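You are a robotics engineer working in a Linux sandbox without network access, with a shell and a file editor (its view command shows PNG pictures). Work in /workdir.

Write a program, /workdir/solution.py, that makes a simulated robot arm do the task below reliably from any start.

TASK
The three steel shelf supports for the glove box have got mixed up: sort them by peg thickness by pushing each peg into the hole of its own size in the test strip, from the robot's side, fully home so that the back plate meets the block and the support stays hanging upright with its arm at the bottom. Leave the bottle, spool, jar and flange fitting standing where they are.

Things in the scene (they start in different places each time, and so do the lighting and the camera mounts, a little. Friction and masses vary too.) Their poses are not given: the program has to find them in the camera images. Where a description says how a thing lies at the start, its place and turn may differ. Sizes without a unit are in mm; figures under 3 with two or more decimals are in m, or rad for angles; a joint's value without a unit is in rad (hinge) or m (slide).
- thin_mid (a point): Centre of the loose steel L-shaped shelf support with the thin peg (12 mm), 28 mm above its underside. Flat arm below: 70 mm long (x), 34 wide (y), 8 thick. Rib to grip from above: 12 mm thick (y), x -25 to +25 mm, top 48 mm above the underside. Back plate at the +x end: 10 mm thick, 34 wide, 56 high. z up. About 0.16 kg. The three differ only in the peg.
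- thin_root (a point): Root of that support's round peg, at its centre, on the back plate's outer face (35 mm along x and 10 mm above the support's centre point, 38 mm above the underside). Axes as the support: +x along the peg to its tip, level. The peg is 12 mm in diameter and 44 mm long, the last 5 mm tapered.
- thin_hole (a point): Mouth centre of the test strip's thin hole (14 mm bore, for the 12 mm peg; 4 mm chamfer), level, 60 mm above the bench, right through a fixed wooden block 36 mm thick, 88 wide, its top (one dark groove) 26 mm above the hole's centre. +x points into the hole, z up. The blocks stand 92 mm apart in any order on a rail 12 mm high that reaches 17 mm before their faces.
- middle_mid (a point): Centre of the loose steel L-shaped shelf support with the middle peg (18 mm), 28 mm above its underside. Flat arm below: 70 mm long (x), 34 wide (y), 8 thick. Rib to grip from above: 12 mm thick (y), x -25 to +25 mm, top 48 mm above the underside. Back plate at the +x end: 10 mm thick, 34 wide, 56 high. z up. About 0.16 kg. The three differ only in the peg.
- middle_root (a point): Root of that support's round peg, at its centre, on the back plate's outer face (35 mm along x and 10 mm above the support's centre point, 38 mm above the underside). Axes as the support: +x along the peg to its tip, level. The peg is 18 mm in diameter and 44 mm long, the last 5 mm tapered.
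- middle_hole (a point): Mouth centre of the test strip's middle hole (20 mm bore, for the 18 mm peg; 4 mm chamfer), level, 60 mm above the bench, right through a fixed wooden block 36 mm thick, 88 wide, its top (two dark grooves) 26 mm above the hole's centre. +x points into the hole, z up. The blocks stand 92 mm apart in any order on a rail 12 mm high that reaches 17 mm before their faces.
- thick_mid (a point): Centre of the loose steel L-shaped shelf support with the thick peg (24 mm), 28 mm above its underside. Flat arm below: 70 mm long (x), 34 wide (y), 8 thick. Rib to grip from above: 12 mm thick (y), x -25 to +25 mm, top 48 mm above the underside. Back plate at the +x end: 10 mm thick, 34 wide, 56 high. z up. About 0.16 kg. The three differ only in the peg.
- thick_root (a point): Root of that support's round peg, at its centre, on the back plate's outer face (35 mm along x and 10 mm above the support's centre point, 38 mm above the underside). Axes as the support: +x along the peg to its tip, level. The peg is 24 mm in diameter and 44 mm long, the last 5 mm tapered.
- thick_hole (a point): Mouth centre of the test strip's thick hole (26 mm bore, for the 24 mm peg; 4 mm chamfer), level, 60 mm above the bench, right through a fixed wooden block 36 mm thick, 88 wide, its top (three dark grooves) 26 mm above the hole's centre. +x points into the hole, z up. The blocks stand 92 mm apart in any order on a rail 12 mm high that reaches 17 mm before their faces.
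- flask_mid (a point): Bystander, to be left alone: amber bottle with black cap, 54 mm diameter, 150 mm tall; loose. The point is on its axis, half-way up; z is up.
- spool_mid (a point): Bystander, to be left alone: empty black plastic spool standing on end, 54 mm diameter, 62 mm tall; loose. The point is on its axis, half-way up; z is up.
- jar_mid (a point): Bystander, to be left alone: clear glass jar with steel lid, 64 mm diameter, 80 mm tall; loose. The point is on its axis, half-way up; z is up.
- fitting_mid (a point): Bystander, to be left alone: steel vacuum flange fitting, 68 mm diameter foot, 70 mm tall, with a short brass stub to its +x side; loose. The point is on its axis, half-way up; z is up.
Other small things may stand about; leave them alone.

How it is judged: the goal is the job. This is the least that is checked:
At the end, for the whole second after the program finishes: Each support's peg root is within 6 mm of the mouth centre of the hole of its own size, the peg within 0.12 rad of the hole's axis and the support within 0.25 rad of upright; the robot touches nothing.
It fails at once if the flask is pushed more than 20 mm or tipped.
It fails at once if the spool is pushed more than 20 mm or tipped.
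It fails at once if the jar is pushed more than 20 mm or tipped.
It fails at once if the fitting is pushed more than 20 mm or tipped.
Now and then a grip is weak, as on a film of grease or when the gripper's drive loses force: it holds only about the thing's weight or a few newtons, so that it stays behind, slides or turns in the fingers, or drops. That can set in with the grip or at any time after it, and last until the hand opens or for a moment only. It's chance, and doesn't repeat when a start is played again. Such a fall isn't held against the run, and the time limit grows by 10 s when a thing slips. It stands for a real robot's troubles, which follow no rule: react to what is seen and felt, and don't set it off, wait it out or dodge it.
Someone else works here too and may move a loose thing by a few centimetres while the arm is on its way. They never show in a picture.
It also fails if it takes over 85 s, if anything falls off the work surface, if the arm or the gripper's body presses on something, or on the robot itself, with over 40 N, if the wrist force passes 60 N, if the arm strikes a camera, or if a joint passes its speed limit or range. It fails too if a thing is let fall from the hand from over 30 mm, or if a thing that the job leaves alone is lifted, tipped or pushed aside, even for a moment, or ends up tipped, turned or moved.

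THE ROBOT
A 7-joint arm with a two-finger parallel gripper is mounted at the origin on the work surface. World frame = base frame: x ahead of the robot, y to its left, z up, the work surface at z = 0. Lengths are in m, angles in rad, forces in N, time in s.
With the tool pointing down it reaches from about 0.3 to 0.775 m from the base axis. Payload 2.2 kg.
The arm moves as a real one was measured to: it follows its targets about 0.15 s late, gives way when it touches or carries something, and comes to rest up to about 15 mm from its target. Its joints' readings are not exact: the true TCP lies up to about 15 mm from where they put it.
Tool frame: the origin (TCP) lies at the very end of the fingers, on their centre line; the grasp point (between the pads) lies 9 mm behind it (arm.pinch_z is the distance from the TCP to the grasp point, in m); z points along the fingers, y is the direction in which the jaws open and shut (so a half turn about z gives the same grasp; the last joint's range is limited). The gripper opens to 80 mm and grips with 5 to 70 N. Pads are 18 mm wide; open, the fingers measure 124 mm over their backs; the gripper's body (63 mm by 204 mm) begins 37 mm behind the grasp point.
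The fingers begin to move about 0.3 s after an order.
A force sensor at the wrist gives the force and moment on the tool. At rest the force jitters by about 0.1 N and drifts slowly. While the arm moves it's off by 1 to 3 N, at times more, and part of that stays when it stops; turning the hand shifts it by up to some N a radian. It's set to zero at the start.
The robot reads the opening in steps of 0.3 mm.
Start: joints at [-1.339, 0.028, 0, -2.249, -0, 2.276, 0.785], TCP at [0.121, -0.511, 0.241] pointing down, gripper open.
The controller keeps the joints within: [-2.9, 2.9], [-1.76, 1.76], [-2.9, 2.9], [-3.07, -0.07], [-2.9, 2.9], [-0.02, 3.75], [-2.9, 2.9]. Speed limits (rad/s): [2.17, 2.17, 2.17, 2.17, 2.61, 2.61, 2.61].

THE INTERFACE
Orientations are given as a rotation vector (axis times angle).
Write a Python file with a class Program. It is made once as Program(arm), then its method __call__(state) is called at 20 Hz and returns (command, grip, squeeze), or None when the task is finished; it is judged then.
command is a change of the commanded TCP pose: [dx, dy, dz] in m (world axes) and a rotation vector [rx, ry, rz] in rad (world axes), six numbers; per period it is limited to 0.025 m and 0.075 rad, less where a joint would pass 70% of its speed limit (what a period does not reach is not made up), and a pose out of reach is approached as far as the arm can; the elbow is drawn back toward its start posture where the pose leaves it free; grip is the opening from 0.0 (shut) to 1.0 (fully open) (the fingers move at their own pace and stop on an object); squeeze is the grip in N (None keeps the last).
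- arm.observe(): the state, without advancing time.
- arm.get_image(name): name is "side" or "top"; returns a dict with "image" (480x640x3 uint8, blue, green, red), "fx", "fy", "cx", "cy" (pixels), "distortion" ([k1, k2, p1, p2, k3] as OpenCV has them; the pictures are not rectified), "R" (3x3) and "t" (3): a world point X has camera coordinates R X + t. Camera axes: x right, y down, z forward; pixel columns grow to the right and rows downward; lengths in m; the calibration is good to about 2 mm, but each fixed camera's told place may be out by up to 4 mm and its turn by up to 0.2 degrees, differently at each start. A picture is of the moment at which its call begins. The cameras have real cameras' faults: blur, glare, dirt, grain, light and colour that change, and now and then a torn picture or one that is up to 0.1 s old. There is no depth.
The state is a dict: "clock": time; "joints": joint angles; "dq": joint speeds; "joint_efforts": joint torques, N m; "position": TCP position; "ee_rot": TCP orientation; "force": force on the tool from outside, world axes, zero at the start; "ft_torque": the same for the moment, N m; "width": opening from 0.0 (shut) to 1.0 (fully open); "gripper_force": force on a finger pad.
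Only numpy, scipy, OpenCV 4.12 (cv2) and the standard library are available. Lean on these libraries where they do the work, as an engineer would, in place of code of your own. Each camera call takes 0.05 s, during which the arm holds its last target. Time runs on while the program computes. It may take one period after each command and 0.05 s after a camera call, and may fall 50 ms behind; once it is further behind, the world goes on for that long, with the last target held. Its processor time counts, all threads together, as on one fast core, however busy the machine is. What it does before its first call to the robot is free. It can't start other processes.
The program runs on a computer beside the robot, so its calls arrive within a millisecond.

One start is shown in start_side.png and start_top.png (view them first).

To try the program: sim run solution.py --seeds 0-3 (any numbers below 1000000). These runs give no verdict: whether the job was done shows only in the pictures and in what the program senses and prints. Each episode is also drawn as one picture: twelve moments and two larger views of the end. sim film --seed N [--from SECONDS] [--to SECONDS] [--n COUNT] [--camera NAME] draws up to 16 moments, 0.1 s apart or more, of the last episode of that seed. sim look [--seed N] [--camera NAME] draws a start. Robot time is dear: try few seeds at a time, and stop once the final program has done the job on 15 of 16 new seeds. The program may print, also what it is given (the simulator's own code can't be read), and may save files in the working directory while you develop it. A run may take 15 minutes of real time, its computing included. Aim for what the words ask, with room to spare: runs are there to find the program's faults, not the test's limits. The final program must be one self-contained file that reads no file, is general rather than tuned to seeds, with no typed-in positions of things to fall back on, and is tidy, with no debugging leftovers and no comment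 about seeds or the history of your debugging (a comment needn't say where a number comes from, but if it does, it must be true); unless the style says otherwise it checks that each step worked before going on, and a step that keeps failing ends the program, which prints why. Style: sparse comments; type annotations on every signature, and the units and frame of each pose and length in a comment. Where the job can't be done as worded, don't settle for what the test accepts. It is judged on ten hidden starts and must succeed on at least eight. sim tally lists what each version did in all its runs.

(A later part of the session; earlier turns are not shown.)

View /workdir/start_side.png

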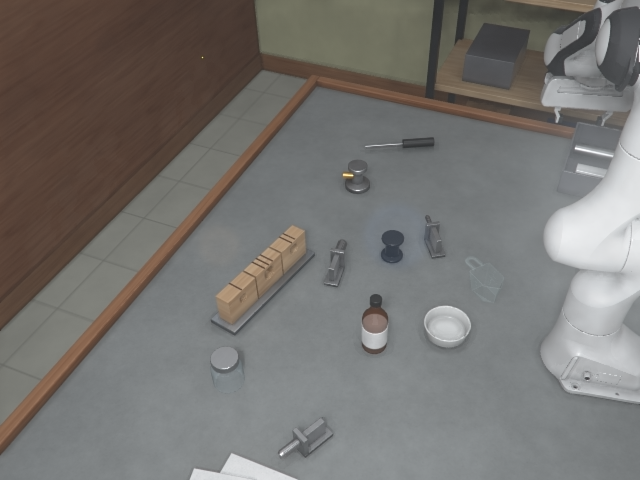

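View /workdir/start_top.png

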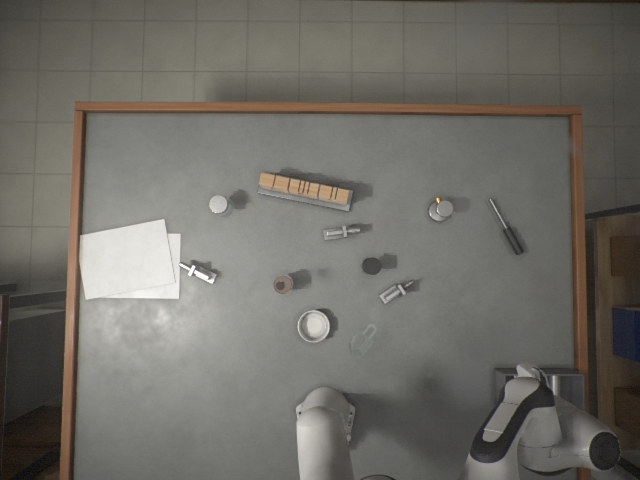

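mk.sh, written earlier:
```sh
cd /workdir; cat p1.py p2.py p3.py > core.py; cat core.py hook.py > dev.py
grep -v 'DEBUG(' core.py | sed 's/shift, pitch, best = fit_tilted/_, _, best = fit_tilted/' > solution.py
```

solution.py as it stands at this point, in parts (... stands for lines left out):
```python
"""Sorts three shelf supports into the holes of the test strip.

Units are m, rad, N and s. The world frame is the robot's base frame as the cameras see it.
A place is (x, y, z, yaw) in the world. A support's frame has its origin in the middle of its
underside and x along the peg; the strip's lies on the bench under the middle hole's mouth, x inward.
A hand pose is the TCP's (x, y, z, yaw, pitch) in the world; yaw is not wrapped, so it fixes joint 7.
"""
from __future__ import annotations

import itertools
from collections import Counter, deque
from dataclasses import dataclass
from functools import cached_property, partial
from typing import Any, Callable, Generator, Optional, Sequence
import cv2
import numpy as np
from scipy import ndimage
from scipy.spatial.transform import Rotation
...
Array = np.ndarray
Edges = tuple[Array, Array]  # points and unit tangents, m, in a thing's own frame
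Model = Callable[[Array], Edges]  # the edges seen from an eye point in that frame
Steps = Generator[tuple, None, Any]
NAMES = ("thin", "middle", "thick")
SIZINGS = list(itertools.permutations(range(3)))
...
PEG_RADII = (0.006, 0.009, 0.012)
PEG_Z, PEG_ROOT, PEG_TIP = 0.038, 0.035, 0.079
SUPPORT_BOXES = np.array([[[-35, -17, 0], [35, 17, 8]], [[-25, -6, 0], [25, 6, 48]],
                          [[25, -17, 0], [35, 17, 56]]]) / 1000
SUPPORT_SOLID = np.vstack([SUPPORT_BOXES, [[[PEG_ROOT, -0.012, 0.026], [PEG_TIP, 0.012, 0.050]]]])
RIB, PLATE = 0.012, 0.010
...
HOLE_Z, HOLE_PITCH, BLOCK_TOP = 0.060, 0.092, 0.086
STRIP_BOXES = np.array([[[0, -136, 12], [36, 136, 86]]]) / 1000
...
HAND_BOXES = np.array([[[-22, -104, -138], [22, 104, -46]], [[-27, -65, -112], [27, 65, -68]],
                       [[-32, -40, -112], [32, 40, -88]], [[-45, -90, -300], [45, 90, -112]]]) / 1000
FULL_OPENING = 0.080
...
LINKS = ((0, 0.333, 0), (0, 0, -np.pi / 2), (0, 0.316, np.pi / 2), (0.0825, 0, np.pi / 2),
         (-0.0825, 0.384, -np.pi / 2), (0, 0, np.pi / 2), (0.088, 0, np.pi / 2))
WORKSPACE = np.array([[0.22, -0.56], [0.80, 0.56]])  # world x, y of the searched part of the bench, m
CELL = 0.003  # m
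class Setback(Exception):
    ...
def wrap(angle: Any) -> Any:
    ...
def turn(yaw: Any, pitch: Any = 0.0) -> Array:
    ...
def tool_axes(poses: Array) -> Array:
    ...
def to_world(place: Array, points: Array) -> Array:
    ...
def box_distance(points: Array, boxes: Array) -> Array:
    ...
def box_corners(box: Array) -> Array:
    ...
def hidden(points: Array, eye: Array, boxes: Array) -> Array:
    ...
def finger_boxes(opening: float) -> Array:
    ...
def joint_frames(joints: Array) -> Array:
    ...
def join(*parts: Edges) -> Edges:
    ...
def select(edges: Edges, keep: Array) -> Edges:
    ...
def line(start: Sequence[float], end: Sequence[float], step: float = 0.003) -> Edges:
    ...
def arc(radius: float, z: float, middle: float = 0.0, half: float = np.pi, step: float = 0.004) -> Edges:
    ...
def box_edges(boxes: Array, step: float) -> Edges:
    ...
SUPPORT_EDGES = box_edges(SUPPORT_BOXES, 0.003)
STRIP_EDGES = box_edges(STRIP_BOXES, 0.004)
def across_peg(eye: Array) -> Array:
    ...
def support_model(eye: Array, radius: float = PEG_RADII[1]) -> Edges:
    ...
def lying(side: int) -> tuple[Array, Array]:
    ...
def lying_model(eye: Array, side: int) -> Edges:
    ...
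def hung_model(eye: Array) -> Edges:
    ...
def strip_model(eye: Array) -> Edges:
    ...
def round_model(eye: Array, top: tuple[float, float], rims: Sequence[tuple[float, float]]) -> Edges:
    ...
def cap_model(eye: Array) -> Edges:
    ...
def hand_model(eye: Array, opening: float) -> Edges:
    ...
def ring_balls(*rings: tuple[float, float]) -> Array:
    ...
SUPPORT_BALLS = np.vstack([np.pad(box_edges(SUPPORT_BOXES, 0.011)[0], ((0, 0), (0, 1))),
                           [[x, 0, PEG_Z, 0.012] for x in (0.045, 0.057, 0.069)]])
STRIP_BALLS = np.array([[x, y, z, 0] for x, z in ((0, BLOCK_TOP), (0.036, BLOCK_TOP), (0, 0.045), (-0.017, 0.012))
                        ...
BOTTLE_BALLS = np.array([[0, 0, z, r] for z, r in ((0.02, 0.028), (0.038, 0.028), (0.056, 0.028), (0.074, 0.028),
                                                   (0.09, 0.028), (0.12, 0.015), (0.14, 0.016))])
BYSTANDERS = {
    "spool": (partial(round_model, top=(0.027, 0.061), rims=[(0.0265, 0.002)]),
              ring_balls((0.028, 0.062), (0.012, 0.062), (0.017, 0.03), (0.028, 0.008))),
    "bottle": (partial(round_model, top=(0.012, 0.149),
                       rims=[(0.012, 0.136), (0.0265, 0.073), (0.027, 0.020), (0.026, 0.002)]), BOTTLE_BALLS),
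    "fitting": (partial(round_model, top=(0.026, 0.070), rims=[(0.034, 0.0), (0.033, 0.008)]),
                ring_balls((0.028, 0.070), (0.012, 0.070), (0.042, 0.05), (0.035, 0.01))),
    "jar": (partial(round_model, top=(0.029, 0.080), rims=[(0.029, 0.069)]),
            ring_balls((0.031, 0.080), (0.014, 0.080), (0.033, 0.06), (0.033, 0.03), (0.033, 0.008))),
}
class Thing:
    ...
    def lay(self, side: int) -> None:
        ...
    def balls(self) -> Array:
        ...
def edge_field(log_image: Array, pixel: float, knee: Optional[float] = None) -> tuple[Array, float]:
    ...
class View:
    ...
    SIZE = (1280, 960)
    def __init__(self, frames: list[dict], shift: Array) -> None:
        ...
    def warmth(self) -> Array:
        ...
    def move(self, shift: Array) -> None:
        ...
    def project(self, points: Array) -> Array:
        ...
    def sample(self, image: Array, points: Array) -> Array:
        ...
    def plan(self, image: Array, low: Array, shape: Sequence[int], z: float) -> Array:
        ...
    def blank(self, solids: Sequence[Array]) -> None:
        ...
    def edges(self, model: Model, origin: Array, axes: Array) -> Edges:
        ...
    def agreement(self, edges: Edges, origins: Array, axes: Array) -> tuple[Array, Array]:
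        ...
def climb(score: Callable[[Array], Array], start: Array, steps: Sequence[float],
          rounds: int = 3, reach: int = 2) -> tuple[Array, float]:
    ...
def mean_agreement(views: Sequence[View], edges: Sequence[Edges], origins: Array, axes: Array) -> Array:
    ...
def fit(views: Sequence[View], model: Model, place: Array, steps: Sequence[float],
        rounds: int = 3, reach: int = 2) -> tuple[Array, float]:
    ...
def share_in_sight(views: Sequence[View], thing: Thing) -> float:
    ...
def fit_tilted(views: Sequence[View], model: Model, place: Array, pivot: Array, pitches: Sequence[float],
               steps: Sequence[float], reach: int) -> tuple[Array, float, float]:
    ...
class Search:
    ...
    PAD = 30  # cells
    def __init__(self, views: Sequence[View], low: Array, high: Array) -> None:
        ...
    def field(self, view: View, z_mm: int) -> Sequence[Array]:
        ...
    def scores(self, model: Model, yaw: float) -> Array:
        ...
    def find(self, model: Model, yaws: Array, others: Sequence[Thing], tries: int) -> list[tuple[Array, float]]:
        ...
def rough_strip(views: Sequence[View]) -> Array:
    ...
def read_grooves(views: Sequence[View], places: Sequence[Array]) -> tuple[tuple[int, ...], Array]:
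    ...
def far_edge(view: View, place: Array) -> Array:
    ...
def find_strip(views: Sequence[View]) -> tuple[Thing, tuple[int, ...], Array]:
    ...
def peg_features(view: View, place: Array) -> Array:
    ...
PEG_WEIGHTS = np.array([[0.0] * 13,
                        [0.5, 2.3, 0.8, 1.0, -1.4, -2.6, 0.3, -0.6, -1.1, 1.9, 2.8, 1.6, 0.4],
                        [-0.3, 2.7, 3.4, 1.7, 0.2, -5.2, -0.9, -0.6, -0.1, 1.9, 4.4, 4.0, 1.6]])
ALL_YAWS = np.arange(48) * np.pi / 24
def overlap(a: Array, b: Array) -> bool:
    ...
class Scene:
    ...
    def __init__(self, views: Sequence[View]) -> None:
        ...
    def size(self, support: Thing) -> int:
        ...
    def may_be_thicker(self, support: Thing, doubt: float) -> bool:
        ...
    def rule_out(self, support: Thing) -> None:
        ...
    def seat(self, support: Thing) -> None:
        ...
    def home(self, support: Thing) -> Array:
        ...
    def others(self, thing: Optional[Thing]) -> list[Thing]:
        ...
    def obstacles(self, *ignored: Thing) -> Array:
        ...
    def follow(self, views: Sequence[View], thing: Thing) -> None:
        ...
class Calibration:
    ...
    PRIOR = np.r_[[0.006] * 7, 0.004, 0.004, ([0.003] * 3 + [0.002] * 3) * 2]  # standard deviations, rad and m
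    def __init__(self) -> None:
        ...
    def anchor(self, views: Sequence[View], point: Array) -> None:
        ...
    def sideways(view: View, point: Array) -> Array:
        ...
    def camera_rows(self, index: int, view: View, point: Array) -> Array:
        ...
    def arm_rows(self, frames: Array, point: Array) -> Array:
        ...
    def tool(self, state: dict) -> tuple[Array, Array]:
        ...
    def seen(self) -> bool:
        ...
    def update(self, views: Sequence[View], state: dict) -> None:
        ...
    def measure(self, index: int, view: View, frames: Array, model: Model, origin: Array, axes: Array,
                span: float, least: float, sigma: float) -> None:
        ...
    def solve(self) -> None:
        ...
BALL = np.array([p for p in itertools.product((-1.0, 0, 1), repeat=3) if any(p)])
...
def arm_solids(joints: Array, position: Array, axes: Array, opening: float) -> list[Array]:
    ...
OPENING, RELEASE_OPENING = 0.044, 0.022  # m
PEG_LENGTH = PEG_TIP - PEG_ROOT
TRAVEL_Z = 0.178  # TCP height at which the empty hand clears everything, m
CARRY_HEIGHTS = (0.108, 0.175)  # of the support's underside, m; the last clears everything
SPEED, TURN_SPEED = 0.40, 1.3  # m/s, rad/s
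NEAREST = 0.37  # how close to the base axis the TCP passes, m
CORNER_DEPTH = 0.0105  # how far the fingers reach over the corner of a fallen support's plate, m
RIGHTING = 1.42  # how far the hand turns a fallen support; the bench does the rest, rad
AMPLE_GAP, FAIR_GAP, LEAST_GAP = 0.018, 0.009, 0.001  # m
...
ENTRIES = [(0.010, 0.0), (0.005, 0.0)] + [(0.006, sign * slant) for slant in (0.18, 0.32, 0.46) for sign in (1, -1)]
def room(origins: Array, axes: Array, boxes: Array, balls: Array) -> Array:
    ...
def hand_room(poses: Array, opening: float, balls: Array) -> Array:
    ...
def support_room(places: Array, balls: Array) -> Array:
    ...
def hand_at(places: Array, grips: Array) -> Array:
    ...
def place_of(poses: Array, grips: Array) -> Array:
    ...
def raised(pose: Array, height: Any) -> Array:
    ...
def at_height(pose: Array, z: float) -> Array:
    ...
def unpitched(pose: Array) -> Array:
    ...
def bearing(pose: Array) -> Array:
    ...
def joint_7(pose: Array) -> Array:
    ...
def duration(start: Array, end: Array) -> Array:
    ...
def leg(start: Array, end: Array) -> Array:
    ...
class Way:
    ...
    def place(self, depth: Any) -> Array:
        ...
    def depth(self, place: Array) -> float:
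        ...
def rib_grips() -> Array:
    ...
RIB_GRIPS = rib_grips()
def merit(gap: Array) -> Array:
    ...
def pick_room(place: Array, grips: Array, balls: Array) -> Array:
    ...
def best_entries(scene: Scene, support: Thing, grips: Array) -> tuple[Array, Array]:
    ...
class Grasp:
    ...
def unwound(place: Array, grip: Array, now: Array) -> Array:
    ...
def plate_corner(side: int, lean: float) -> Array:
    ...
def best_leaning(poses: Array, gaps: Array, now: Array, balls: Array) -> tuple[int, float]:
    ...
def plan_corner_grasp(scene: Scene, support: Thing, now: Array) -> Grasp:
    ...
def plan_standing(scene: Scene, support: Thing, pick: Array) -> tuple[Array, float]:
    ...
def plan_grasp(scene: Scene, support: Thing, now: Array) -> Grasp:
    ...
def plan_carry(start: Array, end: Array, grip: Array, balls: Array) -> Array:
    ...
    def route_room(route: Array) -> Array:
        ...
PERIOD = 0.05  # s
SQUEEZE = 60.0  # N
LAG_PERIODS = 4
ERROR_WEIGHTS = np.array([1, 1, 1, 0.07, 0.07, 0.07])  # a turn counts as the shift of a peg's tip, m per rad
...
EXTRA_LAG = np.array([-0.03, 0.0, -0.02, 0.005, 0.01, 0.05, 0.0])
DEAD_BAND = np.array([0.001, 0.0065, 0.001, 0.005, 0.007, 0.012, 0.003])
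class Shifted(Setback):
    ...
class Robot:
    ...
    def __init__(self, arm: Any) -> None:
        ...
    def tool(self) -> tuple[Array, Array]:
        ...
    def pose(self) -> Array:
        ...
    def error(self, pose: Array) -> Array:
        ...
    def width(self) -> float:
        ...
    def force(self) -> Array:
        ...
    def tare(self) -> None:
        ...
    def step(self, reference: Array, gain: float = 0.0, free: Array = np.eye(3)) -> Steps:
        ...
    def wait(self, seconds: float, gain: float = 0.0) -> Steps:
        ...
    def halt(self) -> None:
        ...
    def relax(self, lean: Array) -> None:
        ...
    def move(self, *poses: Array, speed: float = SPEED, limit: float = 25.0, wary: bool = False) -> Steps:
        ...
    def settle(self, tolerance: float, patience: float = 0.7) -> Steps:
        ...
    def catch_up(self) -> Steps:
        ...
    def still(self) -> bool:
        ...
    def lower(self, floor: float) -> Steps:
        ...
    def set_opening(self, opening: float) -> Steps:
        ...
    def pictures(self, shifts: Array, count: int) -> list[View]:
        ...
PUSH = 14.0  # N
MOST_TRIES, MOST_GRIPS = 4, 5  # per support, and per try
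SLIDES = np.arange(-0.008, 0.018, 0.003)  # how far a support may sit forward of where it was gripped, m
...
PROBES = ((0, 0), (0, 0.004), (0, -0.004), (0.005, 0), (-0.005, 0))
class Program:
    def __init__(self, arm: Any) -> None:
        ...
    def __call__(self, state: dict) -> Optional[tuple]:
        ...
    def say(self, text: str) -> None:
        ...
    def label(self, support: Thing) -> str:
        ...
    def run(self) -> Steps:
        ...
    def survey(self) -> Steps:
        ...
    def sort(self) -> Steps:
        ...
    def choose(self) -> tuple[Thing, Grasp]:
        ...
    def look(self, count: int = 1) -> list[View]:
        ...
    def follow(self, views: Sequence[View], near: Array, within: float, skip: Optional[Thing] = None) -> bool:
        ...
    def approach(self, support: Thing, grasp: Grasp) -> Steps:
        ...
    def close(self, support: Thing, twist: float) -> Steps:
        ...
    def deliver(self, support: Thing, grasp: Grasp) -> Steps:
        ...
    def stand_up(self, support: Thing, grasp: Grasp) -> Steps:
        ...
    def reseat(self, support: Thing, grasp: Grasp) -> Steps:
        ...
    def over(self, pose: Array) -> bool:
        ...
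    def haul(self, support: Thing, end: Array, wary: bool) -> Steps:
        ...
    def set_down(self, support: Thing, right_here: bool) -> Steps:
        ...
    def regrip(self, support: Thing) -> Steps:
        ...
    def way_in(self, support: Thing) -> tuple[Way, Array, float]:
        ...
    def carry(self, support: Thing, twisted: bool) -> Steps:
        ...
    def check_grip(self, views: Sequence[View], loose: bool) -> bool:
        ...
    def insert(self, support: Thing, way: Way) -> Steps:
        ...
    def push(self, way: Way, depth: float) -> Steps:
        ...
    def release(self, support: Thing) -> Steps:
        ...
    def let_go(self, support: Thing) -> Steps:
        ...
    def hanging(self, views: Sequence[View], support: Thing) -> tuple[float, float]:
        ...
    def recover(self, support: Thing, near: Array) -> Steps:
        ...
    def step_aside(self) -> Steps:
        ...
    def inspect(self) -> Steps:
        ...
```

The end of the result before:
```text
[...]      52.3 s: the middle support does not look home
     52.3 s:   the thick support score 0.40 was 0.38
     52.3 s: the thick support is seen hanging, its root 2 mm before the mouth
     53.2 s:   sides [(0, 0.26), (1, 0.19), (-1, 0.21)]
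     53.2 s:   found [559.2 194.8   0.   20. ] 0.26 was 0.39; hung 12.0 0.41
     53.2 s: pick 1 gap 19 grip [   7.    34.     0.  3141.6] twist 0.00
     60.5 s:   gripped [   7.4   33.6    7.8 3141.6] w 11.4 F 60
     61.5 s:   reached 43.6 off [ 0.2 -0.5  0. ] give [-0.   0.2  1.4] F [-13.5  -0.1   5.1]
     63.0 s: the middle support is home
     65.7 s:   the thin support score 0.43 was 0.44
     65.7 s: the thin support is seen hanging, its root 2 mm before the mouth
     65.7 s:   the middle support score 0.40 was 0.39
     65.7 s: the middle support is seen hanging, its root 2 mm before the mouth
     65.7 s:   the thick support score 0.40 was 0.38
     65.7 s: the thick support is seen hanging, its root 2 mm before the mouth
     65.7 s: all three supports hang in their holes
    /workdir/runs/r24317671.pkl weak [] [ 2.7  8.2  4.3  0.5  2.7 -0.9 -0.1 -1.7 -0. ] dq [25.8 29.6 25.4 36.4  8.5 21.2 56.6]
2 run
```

```bash
cd /workdir && sh mk.sh && awk 'length>120{print FILENAME":"FNR": "$0}' p1.py p2.py p3.py | grep -v DEBUG; python3 - <<'E'
import ast,re
src=open('/workdir/solution.py').read(); t=ast.parse(src)
for n in ast.walk(t):
    if isinstance(n,ast.FunctionDef):
        if n.returns is None or any(a.annotation is None and a.arg!='self' for a in n.args.args+n.args.kwonlyargs+([n.args.vararg] if n.args.vararg else [])): print('unannotated',n.name)
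names=set()
for n in ast.walk(t):
    if isinstance(n,(ast.FunctionDef,ast.ClassDef)): names.add(n.name)
    if isinstance(n,ast.Name) and isinstance(n.ctx,ast.Store): names.add(n.id)
    if isinstance(n,ast.Attribute) and isinstance(n.ctx,ast.Store): names.add(n.attr)
    if isinstance(n,ast.alias): names.add(n.asname or n.name)
print([n for n in names if len(re.findall(r'\b'+re.escape(n)+r'\b',src))<2])
E
wc -l solution.py; sed -n '/^# -* motion/,$p' solution.py
```

```text
p1.py:111:         frame = frame @ [[cq, -sq, 0, a], [sq * ca, cq * ca, -sa, -sa * d], [sq * sa, cq * sa, ca, ca * d], [0, 0, 0, 1]]
p1.py:204:     outline += [line([s * sx * x, -s * sy * y, z - 0.006], [s * sx * 0.0185, -s * sy * y, z - 0.04], 0.004) for s in (-1, 1)]
p1.py:282:         maps = cv2.initUndistortRectifyMap(lens, np.asarray(first["distortion"]), None, doubled, self.SIZE, cv2.CV_16SC2)
p1.py:380:         shift, score = climb(lambda s: mean_agreement(views, edges, origin + s @ level.T, axes), np.zeros(3), steps, 2, reach)
p1.py:460:         lines = [92 * (i - 1) + 14 * (g - size / 2) for i, size in enumerate(order) for g in range(size + 1)] + [-46, 46]
p1.py:501:     profiles = ((np.abs(slope), (2, 3, 4, 5)), (slope * np.sign(offsets), (1, 2, 3, 4, 5)), (tip / (tip + 0.05), (1, 2, 3, 4)))
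p1.py:662:             self.estimate = np.linalg.solve((rows.T * weights) @ rows + np.diag(self.PRIOR ** -2.0), rows.T @ (weights * values))
p1.py:680:         corners[:, 1] -= 0.008 * np.sign(corners[:, 1]) * (corners[:, 2] == 0) * (np.abs(corners[:, 1]) > opening / 2 + 0.01)
p2.py:38:     return np.stack(np.broadcast_arrays(x + ahead * np.cos(yaw), y + ahead * np.sin(yaw), z + up, yaw + twist, pitch), -1)
p2.py:137:     seated = np.minimum(hand_room(final, RELEASE_OPENING, loose), 2 * room(final[:, :3], tool_axes(final), HAND_BOXES, strip))
p2.py:241:     vias = [(a + b) / 2] + [np.r_[x, y, 0, yaw, a[4]] for x in np.arange(0.40, 0.68, 0.065) for y in np.arange(-0.3, 0.31, 0.075)
p3.py:62:         jacobian = np.vstack([np.cross(frames[:, :3, 2], self.state["position"] - frames[:, :3, 3]).T, frames[:, :3, 2].T])
p3.py:63:         travel = np.r_[reference[:3] - self.reference[:3], Rotation.from_matrix(axes @ tool_axes(self.reference).T).as_rotvec()]
p3.py:76:         shift, twist = (v * min(1, limit / (np.linalg.norm(v) + 1e-12)) for v, limit in ((shift, 0.0245), (twist, 0.074)))
p3.py:77:         self.target_position, self.target_turn = self.target_position + shift, Rotation.from_rotvec(twist) * self.target_turn
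p3.py:105:         times = np.maximum(duration(route[:-1], route[1:]), np.linalg.norm(np.diff(route[:, :3], axis=0), axis=1) / speed)
p3.py:112:             upright = np.linalg.norm(pose[:2] - self.history[0][:2]) < 0.002 and abs(pose[3] - self.history[0][3]) < 0.02
p3.py:151:         """Sinks to the TCP height floor (m) or until stopped, gripping lightly so that a tilted load can right itself."""
p3.py:450:         shift, pitch, best = fit_tilted(views, support_model, place, pinch, np.arange(-0.3, 0.9, 0.1), [0.003, 0, 0.003], 4)
p3.py:549:             scores = {side: score * (0.8 if side else 1) for side, (_, score) in found.items()}  # lying fits more readily
['annotations', 'Program', '__call__']
1507 solution.py
# ---------------------------------------------------------------- motion

PERIOD = 0.05  # s
SQUEEZE = 60.0  # N
LAG_PERIODS = 4
ERROR_WEIGHTS = np.array([1, 1, 1, 0.07, 0.07, 0.07])  # a turn counts as the shift of a peg's tip, m per rad
# Per joint, fitted to logged moves: how much later than the average it follows (s), and its dead band (rad).
EXTRA_LAG = np.array([-0.03, 0.0, -0.02, 0.005, 0.01, 0.05, 0.0])
DEAD_BAND = np.array([0.001, 0.0065, 0.001, 0.005, 0.007, 0.012, 0.003])


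class Shifted(Setback):
    """The support is still held, but may have sunk or turned in the fingers."""


class Robot:
    """Makes the calibrated TCP follow a reference hand pose, and watches force and grip."""

    def __init__(self, arm: Any) -> None:
        self.arm, self.state = arm, arm.observe()
        self.calibration = Calibration()
        self.target_position = np.array(self.state["position"])  # as commanded so far, in the robot's own readings, m
        self.target_turn = Rotation.from_rotvec(self.state["ee_rot"])
        self.reference = np.zeros(5)
        self.reference = self.pose()
        self.history = deque([self.reference] * LAG_PERIODS, LAG_PERIODS)
        self.trim, self.heading, self.pace = np.zeros(6), np.zeros(7), 0.0
        self.opening, self.squeeze, self.holding = OPENING, SQUEEZE, False
        self.faltered = False  # whether the pads have lost force during the present grip
        self.forces: deque[Array] = deque([np.zeros(3)], 4)
        self.zero = np.zeros(3)

    def tool(self) -> tuple[Array, Array]:
        return self.calibration.tool(self.state)

    def pose(self) -> Array:
        position, axes = self.tool()
        yaw = self.reference[3] + wrap(np.arctan2(axes[1, 0], axes[0, 0]) - self.reference[3])
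        return np.r_[position, yaw, -np.arcsin(axes[2, 0])]

    def error(self, pose: Array) -> Array:
        """The shift (m) and turn (rad) in world axes from the TCP to a hand pose."""
        position, axes = self.tool()
        return np.r_[pose[:3] - position, Rotation.from_matrix(tool_axes(pose) @ axes.T).as_rotvec()]

    def width(self) -> float:
        return self.state["width"] * FULL_OPENING

    def force(self) -> Array:
        return self.state["force"] - self.zero

    def tare(self) -> None:
        self.zero = np.mean(self.forces, 0)

    def step(self, reference: Array, gain: float = 0.0, free: Array = np.eye(3)) -> Steps:
        """One period; gain trims the following error, in position only within the projection free."""
        error = self.error(self.history[0])
        self.trim += gain * np.r_[np.clip(free @ error[:3], -0.004, 0.004), np.clip(error[3:], -0.02, 0.02)]
        axes, frames = tool_axes(reference), joint_frames(self.state["joints"])
        jacobian = np.vstack([np.cross(frames[:, :3, 2], self.state["position"] - frames[:, :3, 3]).T, frames[:, :3, 2].T])
        travel = np.r_[reference[:3] - self.reference[:3], Rotation.from_matrix(axes @ tool_axes(self.reference).T).as_rotvec()]
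        moved = np.linalg.pinv(jacobian, 0.02) @ travel
        # After a fast move the arm coasts through its dead band, and what was trimmed elsewhere no longer holds.
        self.pace = max(0.95 * self.pace, np.linalg.norm(travel[:3]) / PERIOD)
        fast = np.clip((self.pace - 0.07) / 0.08, 0, 1)
        self.trim *= 1 - 0.15 * np.clip(np.linalg.norm(travel[:2]) / 0.005, 0, 1)
        self.heading = np.clip(self.heading + moved / 0.001, 0.7 * fast - 1, 1 - 0.7 * fast)
        offset = self.trim + jacobian @ (DEAD_BAND * self.heading + EXTRA_LAG * moved / PERIOD)
        position, true_axes = self.tool()
        offset += np.r_[self.state["position"] - position,
                        (Rotation.from_rotvec(self.state["ee_rot"]) * Rotation.from_matrix(true_axes.T)).as_rotvec()]
        shift = reference[:3] + offset[:3] - self.target_position
        twist = (Rotation.from_rotvec(offset[3:]) * Rotation.from_matrix(axes) * self.target_turn.inv()).as_rotvec()
        shift, twist = (v * min(1, limit / (np.linalg.norm(v) + 1e-12)) for v, limit in ((shift, 0.0245), (twist, 0.074)))
        self.target_position, self.target_turn = self.target_position + shift, Rotation.from_rotvec(twist) * self.target_turn
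        self.reference = reference
        self.history.append(reference)
        yield np.r_[shift, twist], self.opening / FULL_OPENING, self.squeeze
        self.forces.append(self.state["force"])
        self.faltered = self.holding and (self.faltered or self.state["gripper_force"] < 0.7 * SQUEEZE)
        if self.holding and self.width() < RIB - 0.004:
            self.holding = False
            raise Setback("it slipped out of the fingers")

    def wait(self, seconds: float, gain: float = 0.0) -> Steps:
        for _ in range(round(seconds / PERIOD)):
            yield from self.step(self.reference, gain)

    def halt(self) -> None:
        """Makes the present pose the reference."""
        self.reference = self.pose()
        self.history.extend([self.reference] * LAG_PERIODS)

    def relax(self, lean: Array) -> None:
        """Stops pressing on things, but for a lean (world, m)."""
        self.reference = np.r_[self.pose()[:3] + lean, self.reference[3:]]
        self.history.extend([self.reference] * LAG_PERIODS)
        self.trim[:3], self.heading[:] = 0, 0

    def move(self, *poses: Array, speed: float = SPEED, limit: float = 25.0, wary: bool = False) -> Steps:
        """Moves through hand poses; stops if the wrist force passes limit (N) or, when wary, if the grip falters."""
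        route = np.vstack([self.reference, *map(leg, (self.reference, *poses), poses)])
        times = np.maximum(duration(route[:-1], route[1:]), np.linalg.norm(np.diff(route[:, :3], axis=0), axis=1) / speed)
        times = np.r_[0, np.cumsum(times + 1e-6)]
        ramp = int(np.clip(3 + 8 * times[-1], 3, 8))
        clock = np.linspace(0, times[-1], int(np.ceil(times[-1] / PERIOD)) + 1)
        path = np.array([np.interp(clock, times, column) for column in route.T]).T
        path = ndimage.uniform_filter1d(np.pad(path, ((ramp, ramp), (0, 0)), "edge"), ramp, 0, mode="nearest")
        for pose in path[ramp // 2 + 1:len(path) - ramp // 2]:
            upright = np.linalg.norm(pose[:2] - self.history[0][:2]) < 0.002 and abs(pose[3] - self.history[0][3]) < 0.02
            yield from self.step(pose, 0.12 * upright, np.diag([1, 1, 0.7 * (speed < 0.13)]))
            if wary and self.faltered:
                self.halt()
                raise Shifted("the grip has weakened")
            if np.linalg.norm(self.force()) > limit:
                self.halt()
                raise Setback("the hand met something on its way")
        self.reference = route[-1]

    def settle(self, tolerance: float, patience: float = 0.7) -> Steps:
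        """Trims until the TCP rests within tolerance (m) of the reference, for at most patience seconds."""
        error = 0.0
        for tick in range(round(patience / PERIOD)):
            yield from self.step(self.reference, 0.16 * (tick >= 2))
            error = np.linalg.norm(self.error(self.reference) * ERROR_WEIGHTS)
            if tick >= 2 and error < tolerance and self.still():
                return
        if error > 0.015:
            yield from self.catch_up()

    def catch_up(self) -> Steps:
        """Makes up for commands that the controller has dropped."""
        for _ in range(3):
            yield from self.wait(0.5)
            goal, error = self.reference, self.error(self.reference)
            if np.linalg.norm(error * ERROR_WEIGHTS) < 0.012:
                return
            self.halt()
            self.target_position = self.target_position - error[:3]
            self.target_turn = Rotation.from_rotvec(-error[3:]) * self.target_turn
            yield from self.move(goal, speed=0.1)
        raise Setback("the arm does not reach its target")

    def still(self) -> bool:
        return np.abs(self.state["dq"][:6]).max() < 0.04 and abs(self.state["dq"][6]) < 0.1

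    def lower(self, floor: float) -> Steps:
        """Sinks to the TCP height floor (m) or until stopped, gripping lightly so that a tilted load can right itself."""
        self.tare()
        while self.force()[2] < 6 and self.reference[2] > floor:
            near = self.reference[2] < floor + 0.04
            self.squeeze = 10.0 if near else self.squeeze
            yield from self.step(raised(self.reference, -0.003 if near else -0.007))
        yield from self.wait(0.15)
        self.relax(np.zeros(3))

    def set_opening(self, opening: float) -> Steps:
        """Opens the fingers, or closes them until they stop."""
        self.opening, self.holding = opening, False
        widths = deque([self.width()], 4)
        for tick in range(36):
            yield from self.step(self.reference)
            widths.append(self.width())
            if abs(self.width() - opening) < 0.002 or (tick > 10 and np.ptp(widths) < 0.0004):
                break

    def pictures(self, shifts: Array, count: int) -> list[View]:
        """The top and the side view; the state becomes that of their moment."""
        top, side = [], []
        for _ in range(count):
            top.append(self.arm.get_image("top"))
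            self.state = self.arm.observe()
            side.append(self.arm.get_image("side"))
        return [View(top, shifts[0]), View(side, shifts[1])]


# ---------------------------------------------------------------- the job

PUSH = 14.0  # N
MOST_TRIES, MOST_GRIPS = 4, 5  # per support, and per try
SLIDES = np.arange(-0.008, 0.018, 0.003)  # how far a support may sit forward of where it was gripped, m
# Where to try the peg, across and above the expected mouth, m.
PROBES = ((0, 0), (0, 0.004), (0, -0.004), (0.005, 0), (-0.005, 0))


class Program:
    def __init__(self, arm: Any) -> None:
        self.robot = Robot(arm)
        self.scene: Scene
        self.placed: set[Thing] = set()
        self.misses: Counter[Thing] = Counter()  # pushes that did not go in
        self.lost: dict[Thing, Array] = {}  # with the world x, y where each was last known, m
        self.touched = False  # whether the hand may have moved the support it is working on
        self.grip = np.zeros(4)  # on the held support, as for hand_at
        self.pick = np.zeros(5)  # the hand pose at which that support was picked up
        self.steps = self.run()

    def __call__(self, state: dict) -> Optional[tuple]:
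        self.robot.state = state
        return next(self.steps, None)

    def say(self, text: str) -> None:
        print(f"{self.robot.state['clock']:5.1f} s: {text}")

    def label(self, support: Thing) -> str:
        return f"the {NAMES[self.scene.size(support)]} support"

    def run(self) -> Steps:
        try:
            yield from self.survey()
            yield from self.sort()
            self.say("all three supports hang in their holes")
        except Setback as reason:
            self.say(f"giving up: {reason}")

    def survey(self) -> Steps:
        for attempt in range(3):
            try:
                views = self.robot.pictures(np.zeros((2, 3)), 3)
                self.scene = Scene(views)
                self.robot.calibration.anchor(views, raised(self.scene.strip.place[:3], BLOCK_TOP))
                return
            except Setback:
                if attempt == 2:
                    raise
                yield from self.robot.wait(0.3)

    def sort(self) -> Steps:
        failures = dict.fromkeys(self.scene.supports, 0)
        while True:
            if len(self.placed) == 3:
                yield from self.inspect()
            while self.lost:
                yield from self.recover(*self.lost.popitem())
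            if len(self.placed) == 3:
                return
            support, grasp = self.choose()
            failures[support] += 1
            if failures[support] > MOST_TRIES:
                raise Setback(f"{self.label(support)} failed {MOST_TRIES} times")
            try:
                grasp = yield from self.approach(support, grasp)
                if support.side:
                    yield from self.stand_up(support, grasp)
                    continue
                if support.place[2] > 0:
                    yield from self.reseat(support, grasp)
< truncated lines 270-333 >
...8)
        return grasp

    def close(self, support: Thing, twist: float) -> Steps:
        """Closes on the support and notes the grip as it turned out; twist (rad) is its yaw on the support."""
        robot = self.robot
        yield from robot.settle(0.003, 0.5)
        robot.squeeze = SQUEEZE
        yield from robot.set_opening(0.0)
        if abs(robot.width() - (PLATE if support.side else RIB)) > 0.002:
            raise Setback("the fingers did not close on it as planned")
        robot.holding = True
        pose, heading = robot.pose(), turn(support.place[3])[:, 0]
        self.grip = np.r_[(pose[:3] - support.place[:3]) @ heading, pose[2] - support.place[2], pose[4], twist]

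    def deliver(self, support: Thing, grasp: Grasp) -> Steps:
        """Takes a support from the bench into its hole, gripping it anew whenever it may have shifted."""
        yield from self.close(support, grasp.grip[3])
        self.pick = grasp.pose
        for _ in range(MOST_GRIPS):
            try:
                way = yield from self.carry(support, grasp.twisted)
                if (yield from self.insert(support, way)):
                    return
                self.scene.rule_out(support)
                self.misses[support] = 0
                self.say(f"the peg is too thick for that hole: it must be {self.label(support)}")
            except Shifted as reason:
                self.say(f"{self.label(support)}: {reason}; gripping anew")
                yield from self.regrip(support)
        raise Setback("it keeps shifting in the fingers")

    def stand_up(self, support: Thing, grasp: Grasp) -> Steps:
        """Lifts a fallen support by its plate, turns it upright and sets it down."""
        robot = self.robot
        end, gap = plan_standing(self.scene, support, grasp.pose)
        if gap < LEAST_GAP:
            raise Setback("there is no room to stand it up")
        yield from robot.settle(0.0012, 1.0)
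        yield from self.close(support, grasp.grip[3])
        self.pick = grasp.pose
        lifted, turned = (at_height(pose, CARRY_HEIGHTS[-1] + end[2]) for pose in (grasp.pose, end))
        yield from robot.move(lifted, unpitched(lifted), unpitched(turned), turned, speed=0.25)
        yield from robot.settle(0.005)
        yield from robot.move(raised(end, 0.02), speed=0.16)
        robot.holding = False
        yield from robot.lower(end[2] - 0.003)
        yield from robot.set_opening(OPENING)
        yield from self.let_go(support)

    def reseat(self, support: Thing, grasp: Grasp) -> Steps:
        """Pushes a support on that hangs part of the way in its hole."""
        yield from self.close(support, grasp.grip[3])
        way = Way(unwound(self.scene.home(support), self.grip, self.robot.reference), 0.0, 0.0)
        if not (yield from self.push(way, way.depth(support.place))):
            self.robot.holding = False
            raise Setback("it is stuck in its hole")

    def over(self, pose: Array) -> bool:
        """Whether the hand is about straight above or below a hand pose."""
        return bool(np.abs((pose - self.robot.reference) * [1, 1, 0, 0.3, 0]).max() < 0.036)

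    def haul(self, support: Thing, end: Array, wary: bool) -> Steps:
        """Lifts the held support and brings it above a hand pose."""
        robot, grip = self.robot, self.grip
        yield from robot.move(at_height(robot.reference, max(robot.reference[2], CARRY_HEIGHTS[0] + grip[1])),
                              speed=0.2, wary=wary)
        route = plan_carry(place_of(robot.reference, grip), place_of(end, grip), grip, self.scene.obstacles(support))
        if route[0, 2] > robot.reference[2] + 0.005:
            yield from robot.move(route[0], speed=0.25)
        yield from robot.move(*route[1:])

    def set_down(self, support: Thing, right_here: bool) -> Steps:
        """Stands the held support on the bench and opens the fingers: right here, or else where it was picked up."""
        robot = self.robot
        if not right_here and not self.over(self.pick):
            yield from self.haul(support, self.pick, False)
            yield from robot.settle(0.004)
        robot.holding = False
        yield from robot.lower(self.grip[1] - 0.002)
        support.place = at_height(place_of(robot.pose(), self.grip), 0.0)
        yield from robot.set_opening(RELEASE_OPENING)

    def regrip(self, support: Thing) -> Steps:
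        """Lets the bench level the support, as near by as there is room, and grips it again."""
        robot, balls = self.robot, self.scene.obstacles(support)
        below = at_height(place_of(robot.reference, self.grip), 0.0)
        places = np.array([np.r_[to_world(below, np.array([-back, 0, 0])), below[3]] for back in (0, 0.01, 0.02, 0.03)])
        poses = hand_at(places, self.grip)
        roomy = np.minimum(hand_room(poses, RELEASE_OPENING, balls) - 0.005, support_room(places, balls)) > 0.002
        if roomy.argmax() > 0 and not self.over(self.pick):
            yield from robot.move(at_height(poses[roomy.argmax()], robot.reference[2]), speed=0.1)
        yield from self.set_down(support, roomy.any())
        robot.tare()
        yield from robot.move(at_height(robot.reference, self.grip[1]), speed=0.06, limit=10)
        yield from self.close(support, self.grip[3])

    def way_in(self, support: Thing) -> tuple[Way, Array, float]:
        """The best way into the support's hole, the hand pose at its start, and its clearance in m."""
        best, gap = best_entries(self.scene, support, self.grip[None])
        way = Way(unwound(self.scene.home(support), self.grip, self.robot.reference), *ENTRIES[best[0]])
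        return way, hand_at(way.place(-way.standoff), self.grip), gap[0]

    def carry(self, support: Thing, twisted: bool) -> Steps:
        """Takes the support to the mouth of its hole and returns the way in."""
        robot = self.robot
        way, start, _ = self.way_in(support)
        if self.over(start):
            yield from robot.move(at_height(robot.reference, start[2]), speed=0.08, wary=True)
        else:
            yield from self.haul(support, start, True)
        yield from robot.settle(0.008)
        views = self.look()
        self.follow(views, way.home, 0.22, support)
        level = self.check_grip(views, twisted)
        way, start, gap = self.way_in(support)
        if gap < -0.002:
            raise Setback("there is no room at its hole with this grip")
        if np.abs(start - robot.reference)[[0, 1, 3]].max() > 0.003:
            yield from robot.move(at_height(start, robot.reference[2]), speed=0.1)
        robot.tare()
        yield from robot.move(start, speed=0.12 if gap >= FAIR_GAP else 0.07, limit=9)
        if robot.faltered or not level:
            raise Shifted("the grip has weakened" if robot.faltered else "it looks tilted or sunk")
        return way

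    def check_grip(self, views: Sequence[View], loose: bool) -> bool:
        """Corrects the grip if the support sits further along; false if it has sunk or turned in the fingers."""
        place = place_of(self.robot.pose(), self.grip)
        pinch = np.array([self.grip[0], 0, self.grip[1] + self.robot.arm.pinch_z])
        _, _, expected = fit_tilted(views, support_model, place, pinch, [0], [0.0012] * 3, 1)
        along = [fit_tilted(views, support_model, np.r_[to_world(place, np.array([x, 0, 0])), place[3]],
                            pinch, [0], [0.0012] * 3, 1) for x in SLIDES]
        index = int(np.argmax([score for _, _, score in along]))
        slide, level = SLIDES[index] + along[index][0][0], along[index][2]
        _, _, best = fit_tilted(views, support_model, place, pinch, np.arange(-0.3, 0.9, 0.1), [0.003, 0, 0.003], 4)
        if best > level + 0.035:
            return False
        if level > expected + (0.02 if loose else 0.05) and (slide > 0 or not self.robot.faltered):
            self.grip = self.grip - [slide, 0, 0, 0]
        return True

    def insert(self, support: Thing, way: Way) -> Steps:
        """Pushes the peg home; false if it must be thicker than it looked.

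        A first miss is blamed on the grip; only with a new grip are places around the mouth tried.
        """
        robot = self.robot
        for tries, probe in enumerate(PROBES):
            probing = Way(np.r_[to_world(way.home, np.array([0, *probe])), way.home[3]], way.standoff, way.slant)
            if tries:
                yield from robot.move(hand_at(probing.place(-way.standoff), self.grip), speed=0.05)
            yield from robot.settle(0.002, 0.6)
            if (yield from self.push(probing, -way.standoff)):
                return True
            depths = np.linspace(way.depth(place_of(robot.pose(), self.grip)), -way.standoff, 5)
            yield from robot.move(*hand_at(probing.place(depths), self.grip), speed=0.05, limit=40)
            yield from robot.settle(0.004, 0.4)
            self.misses[support] += not robot.faltered
            if robot.faltered or self.misses[support] == 1 or not self.check_grip(self.look(), True):
                raise Shifted("the peg missed the hole")
            if self.scene.may_be_thicker(support, 1.0 + self.misses[support]):
                return False
        raise Setback("the peg does not go in")

    def push(self, way: Way, depth: float) -> Steps:
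        """Pushes the peg on from a depth (m) until it stops, yielding sideways; true if it is then home."""
        robot, grip = self.robot, self.grip
        inward = turn(way.home[3])[:, 0]
        sideways = np.eye(3) - np.outer(inward, inward)
        robot.tare()
        give, stalled, reached = np.zeros(3), 0, deque([-1.0], 4)
        while stalled < 3 and depth < PEG_LENGTH + 0.045:
            force = robot.force()
            push, lateral = -force @ inward, sideways @ force
            reached.append(way.depth(place_of(robot.pose(), grip)))
            stalled = stalled + 1 if push > PUSH - 3 and np.ptp(reached) < 0.0008 else 0
            pace = 0.04 if reached[-1] > (0.02 if way.slant else 0.006) else 0.022
            depth += PERIOD * pace * np.clip((PUSH - push) / 5, -1, 1)
            give += 0.00008 * lateral * max(0, 1 - 1.5 / (np.linalg.norm(lateral) + 1e-9))
            untouched = reached[-1] < 0.004 and np.linalg.norm(force) < 2.5
            lead = np.clip(depth - reached[-1] - 0.008, 0, None)  # the slant follows the peg, not the push
            pose = hand_at(way.place(depth - lead), grip) + np.r_[give + lead * inward, 0, 0]
            yield from robot.step(pose, 0.15 * untouched, sideways)
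        robot.relax(0.001 * inward)
        return reached[-1] > PEG_LENGTH - 0.007

    def release(self, support: Thing) -> Steps:
        """Lets go of a support that is home, and draws the fingers back from its plate as they rise."""
        robot = self.robot
        self.scene.seat(support)
        self.placed.add(support)
        yield from robot.set_opening(RELEASE_OPENING)
        back = robot.reference - np.r_[0.008 * turn(support.place[3])[:, 0], 0, 0]
        yield from robot.move(raised(back, 0.004), at_height(back, TRAVEL_Z), speed=0.22, limit=40)

    def let_go(self, support: Thing) -> Steps:
        """Frees the hand after a setback, first putting the support back if it is still held."""
        robot = self.robot
        try:
            if robot.holding:
                yield from self.set_down(support, False)
        except Setback:
            if robot.holding:
                raise
        if self.touched and support not in self.placed:
            self.lost[support] = robot.pose()[:2]
        yield from robot.set_opening(max(robot.width() + 0.004, RELEASE_OPENING))
        clear = at_height(robot.reference, max(TRAVEL_Z, robot.reference[2]))
        yield from robot.move(clear, unpitched(clear), speed=0.22, limit=40)

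    def hanging(self, views: Sequence[View], support: Thing) -> tuple[float, float]:
        """How far the support's peg root stands out of its hole (m), and the score of its hanging there."""
        home, fits = self.scene.home(support), []
        for out in np.arange(0.002, 0.036, 0.008):
            place = np.r_[to_world(home, np.array([-out, 0, -0.002])), home[3]]
            shift, _, score = fit_tilted(views, hung_model, place, np.array([PEG_ROOT, 0, PEG_Z]),
                                         [-0.09] if out < 0.01 else [-0.1, -0.18], [0.002, 0.001, 0.001], 2)
            fits.append((out - shift[0], score))
        return max(fits, key=lambda f: f[1])

    def recover(self, support: Thing, near: Array) -> Steps:
        """Finds a support again, on the bench or in its hole, first around a world x, y (m) and then anywhere."""
        scene = self.scene
        for window in ((near - 0.17, near + 0.17), WORKSPACE):
            if window is WORKSPACE:
                yield from self.step_aside()
            yield from self.robot.settle(0.01, 0.4)
            views = self.look(3)
            search = Search(views, *window)
            found = {side: search.find(partial(lying_model, side=side), ALL_YAWS, scene.others(support), 5)[0]
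                     for side in (0, 1, -1)}
            scores = {side: score * (0.8 if side else 1) for side, (_, score) in found.items()}  # lying fits more readily
            side = max(scores, key=scores.get)
            place, score = found[side][0], scores[side]
            out, hung = self.hanging(views, support)
            if hung > score:
                home = scene.home(support)
                place, score, side = np.r_[to_world(home, np.array([-out, 0, -0.003])), home[3]], hung, 0
            support.place = place
            support.lay(side)
            if score > (0.62 if window is WORKSPACE else 0.75) * support.score and share_in_sight(views, support) > 0.6:
                self.follow(views, place, 0.25, support)
                return
        raise Setback(f"{self.label(support)} is neither standing nor lying on its side anywhere in sight")

    def step_aside(self) -> Steps:
        """Takes the arm to where it hides neither the strip nor the place it was over."""
        robot = self.robot
        pose = np.r_[0.36, 0.3 if robot.reference[1] < -0.2 else -0.3, 0.22, robot.reference[3], 0]
        pose[3] += joint_7(pose) - np.clip(joint_7(pose), -2.5, 2.5)
        yield from robot.move(pose)

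    def inspect(self) -> Steps:
        """Checks by sight that every support hangs fully home."""
        yield from self.step_aside()
        yield from self.robot.settle(0.01)
        views = self.look(3)
        for support in self.scene.supports:
            out, score = self.hanging(views, support)
            if out < 0.0065 and score > 0.4 * support.score:
                self.say(f"{self.label(support)} is seen hanging, its root {out * 1000:.0f} mm before the mouth")
            else:
                self.say(f"{self.label(support)} does not look home")
                self.placed.discard(support)
                self.lost[support] = support.place[:2]
```

```bash
cd /workdir && python3 - <<'E'
def sub(f,*pairs):
    s=open(f).read()
    for a,b in pairs:
        assert s.count(a)==1,(a,s.count(a)); s=s.replace(a,b)
    open(f,'w').write(s)
sub('p1.py',
("[sq * ca, cq * ca, -sa, -sa * d], [sq * sa","[sq * ca, cq * ca, -sa, -sa * d],\n                         [sq * sa"),
("z - 0.04], 0.004) for s in (-1, 1)]","z - 0.04], 0.004)\n                for s in (-1, 1)]"),
("None, doubled, self.SIZE, cv2.CV_16SC2)","None, doubled,\n                                           self.SIZE, cv2.CV_16SC2)"),
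("origin + s @ level.T, axes), np.zeros(3), steps, 2, reach)","origin + s @ level.T, axes),\n                             np.zeros(3), steps, 2, reach)"),
("        lines = [92 * (i - 1) + 14 * (g - size / 2) for i, size in enumerate(order) for g in range(size + 1)] + [-46, 46]\n        matches.append([np.interp(np.add.outer(slides, lines), along",
 "        grooves = [92 * (i - 1) + 14 * (g - size / 2) for i, size in enumerate(order) for g in range(size + 1)]\n        matches.append([np.interp(np.add.outer(slides, grooves + [-46, 46]), along"),
("(1, 2, 3, 4, 5)), (tip /","(1, 2, 3, 4, 5)),\n                (tip /"),
("            self.estimate = np.linalg.solve((rows.T * weights) @ rows + np.diag(self.PRIOR ** -2.0), rows.T @ (weights * values))",
 "            normal = (rows.T * weights) @ rows + np.diag(self.PRIOR ** -2.0)\n            self.estimate = np.linalg.solve(normal, rows.T @ (weights * values))"),
("        corners[:, 1] -= 0.008 * np.sign(corners[:, 1]) * (corners[:, 2] == 0) * (np.abs(corners[:, 1]) > opening / 2 + 0.01)",
 "        tapered = (corners[:, 2] == 0) & (np.abs(corners[:, 1]) > opening / 2 + 0.01)\n        corners[:, 1] -= 0.008 * np.sign(corners[:, 1]) * tapered"),
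("A hand pose is the TCP's","A fallen support's place is the point on the bench under its middle, with x along the peg.\nA hand pose is the TCP's"),
)
sub('p2.py',
("    return np.stack(np.broadcast_arrays(x + ahead * np.cos(yaw), y + ahead * np.sin(yaw), z + up, yaw + twist, pitch), -1)",
 "    x, y = x + ahead * np.cos(yaw), y + ahead * np.sin(yaw)\n    return np.stack(np.broadcast_arrays(x, y, z + up, yaw + twist, pitch), -1)"),
("loose), 2 * room(final","loose),\n                        2 * room(final"),
("for x in np.arange(0.40, 0.68, 0.065) for y in np.arange(-0.3, 0.31, 0.075)\n                            for yaw","for x in np.arange(0.40, 0.68, 0.065)\n                            for y in np.arange(-0.3, 0.31, 0.075) for yaw"),
)
s=open('p3.py').read()
a=s.index('    def step(self'); b=s.index('        self.reference = reference\n')
s=s[:a]+'''    def offset(self, reference: Array) -> Array:
        """The shift (m) and turn (rad) in world axes to add to the next hand pose so that the true TCP follows it."""
        position, rotation = self.state["position"], Rotation.from_rotvec(self.state["ee_rot"])
        frames = joint_frames(self.state["joints"])
        jacobian = np.vstack([np.cross(frames[:, :3, 2], position - frames[:, :3, 3]).T, frames[:, :3, 2].T])
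        turned = Rotation.from_matrix(tool_axes(reference) @ tool_axes(self.reference).T).as_rotvec()
        travel = np.r_[reference[:3] - self.reference[:3], turned]
        moved = np.linalg.pinv(jacobian, 0.02) @ travel
        # After a fast move the arm coasts through its dead band, and what was trimmed elsewhere no longer holds.
        self.pace = max(0.95 * self.pace, np.linalg.norm(travel[:3]) / PERIOD)
        fast = np.clip((self.pace - 0.07) / 0.08, 0, 1)
        self.trim *= 1 - 0.15 * np.clip(np.linalg.norm(travel[:2]) / 0.005, 0, 1)
        self.heading = np.clip(self.heading + moved / 0.001, 0.7 * fast - 1, 1 - 0.7 * fast)
        true_position, true_axes = self.tool()
        misread = np.r_[position - true_position, (rotation * Rotation.from_matrix(true_axes.T)).as_rotvec()]
        return self.trim + jacobian @ (DEAD_BAND * self.heading + EXTRA_LAG * moved / PERIOD) + misread

    def step(self, reference: Array, gain: float = 0.0, free: Array = np.eye(3)) -> Steps:
        """One period; gain trims the following error, in position only within the projection free."""
        error = self.error(self.history[0])
        self.trim += gain * np.r_[np.clip(free @ error[:3], -0.004, 0.004), np.clip(error[3:], -0.02, 0.02)]
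        offset = self.offset(reference)
        wanted = Rotation.from_rotvec(offset[3:]) * Rotation.from_matrix(tool_axes(reference))
        shift = shortened(reference[:3] + offset[:3] - self.target_position, 0.0245)
        twist = shortened((wanted * self.target_turn.inv()).as_rotvec(), 0.074)
        self.target_position = self.target_position + shift
        self.target_turn = Rotation.from_rotvec(twist) * self.target_turn
'''+s[b:]
open('p3.py','w').write(s)
sub('p3.py',
('''class Robot:
''','''def shortened(vector: Array, limit: float) -> Array:
    return vector * min(1, limit / (np.linalg.norm(vector) + 1e-12))


class Robot:
'''),
('''        self.trim, self.heading, self.pace = np.zeros(6), np.zeros(7), 0.0
''','''        self.trim = np.zeros(6)  # world shift and turn, m and rad
        self.heading, self.pace = np.zeros(7), 0.0  # each joint's last direction; the recent TCP speed, m/s
'''),
("        self.zero = np.zeros(3)\n","        self.zero = np.zeros(3)  # world, N\n"),
("        times = np.maximum(duration(route[:-1], route[1:]), np.linalg.norm(np.diff(route[:, :3], axis=0), axis=1) / speed)\n        times = np.r_[0, np.cumsum(times + 1e-6)]",
 "        lengths = np.linalg.norm(np.diff(route[:, :3], axis=0), axis=1)\n        times = np.r_[0, np.cumsum(np.maximum(duration(route[:-1], route[1:]), lengths / speed) + 1e-6)]"),
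("            upright = np.linalg.norm(pose[:2] - self.history[0][:2]) < 0.002 and abs(pose[3] - self.history[0][3]) < 0.02\n            yield from self.step(pose, 0.12 * upright,",
 "            change = pose - self.history[0]\n            vertical = np.linalg.norm(change[:2]) < 0.002 and abs(change[3]) < 0.02\n            yield from self.step(pose, 0.12 * vertical,"),
("Sinks to the TCP height floor (m) or until stopped, gripping lightly so that a tilted load can right itself.","Sinks until stopped or to the TCP height floor (m), gripping lightly so that a tilted load levels out."),
("            scores = {side: score * (0.8 if side else 1) for side, (_, score) in found.items()}  # lying fits more readily\n",
 "            # The outline of a lying support fits other things more readily.\n            scores = {side: score * (0.8 if side else 1) for side, (_, score) in found.items()}\n"),
)
E
sh mk.sh; awk 'length>120{print FNR": "$0}' solution.py; grep -n "DEBUG\|seed\|open(" solution.py; python3 -c "import solution"; sim run solution.py --seeds 100-103
```

```text
seed 100: ran (49.19 s, 3.29 s of it while the program computed)
  peaks (forces smoothed over 0.04 s; joint_speed as a share of its limit): {'wrist_N': 17.04, 'joint_speed': 0.62}
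  printed:
     17.9 s: the thin support is home
     32.2 s: the middle support is home
     45.5 s: the thick support is home
     47.6 s: the middle support is seen hanging, its root 1 mm before the mouth
     47.6 s: the thick support is seen hanging, its root 2 mm before the mouth
     47.6 s: the thin support is seen hanging, its root 2 mm before the mouth
     47.6 s: all three supports hang in their holes
seed 101: ran (49.48 s, 3.42 s of it while the program computed)
  peaks (forces smoothed over 0.04 s; joint_speed as a share of its limit): {'wrist_N': 17.35, 'joint_speed': 0.7}
  printed:
     16.8 s: the thin support is home
     31.0 s: the middle support is home
     45.6 s: the thick support is home
     47.9 s: the thick support is seen hanging, its root 3 mm before the mouth
     47.9 s: the thin support is seen hanging, its root 3 mm before the mouth
     47.9 s: the middle support is seen hanging, its root 2 mm before the mouth
     47.9 s: all three supports hang in their holes
seed 102: ran (51.63 s, 3.48 s of it while the program computed)
  peaks (forces smoothed over 0.04 s; joint_speed as a share of its limit): {'wrist_N': 17.22, 'joint_speed': 0.63}; upsets: ['thin_support was moved 26 mm at 4.1 s']
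  printed:
      5.4 s: something has been moved
     18.2 s: the thin support is home
     27.2 s: the middle support: it looks tilted or sunk; gripping anew
     34.9 s: the middle support is home
     48.3 s: the thick support is home
     50.1 s: the thick support is seen hanging, its root 2 mm before the mouth
     50.1 s: the middle support is seen hanging, its root 2 mm before the mouth
     50.1 s: the thin support is seen hanging, its root 2 mm before the mouth
     50.1 s: all three supports hang in their holes
seed 103: ran (55.57 s, 3.52 s of it while the program computed)
  peaks (forces smoothed over 0.04 s; joint_speed as a share of its limit): {'wrist_N': 17.08, 'joint_speed': 0.45}; upsets: ['thin_support was moved 18 mm at 19.6 s']
  printed:
     18.9 s: the thick support is home
     20.4 s: something has been moved
     35.0 s: the thin support is home
     40.2 s: the middle support: the grip has weakened; gripping anew
     52.1 s: the middle support is home
     54.0 s: the thick support is seen hanging, its root 2 mm before the mouth
     54.0 s: the thin support is seen hanging, its root 3 mm before the mouth
     54.0 s: the middle support is seen hanging, its root 3 mm before the mouth
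     54.0 s: all three supports hang in their holes
seed 100 drawn, picture: /workdir/pics/film_105_100.png
seed 101 drawn, picture: /workdir/pics/film_105_101.png
seed 102 drawn, picture: /workdir/pics/film_105_102.png
seed 103 drawn, picture: /workdir/pics/film_105_103.png
4 run
```

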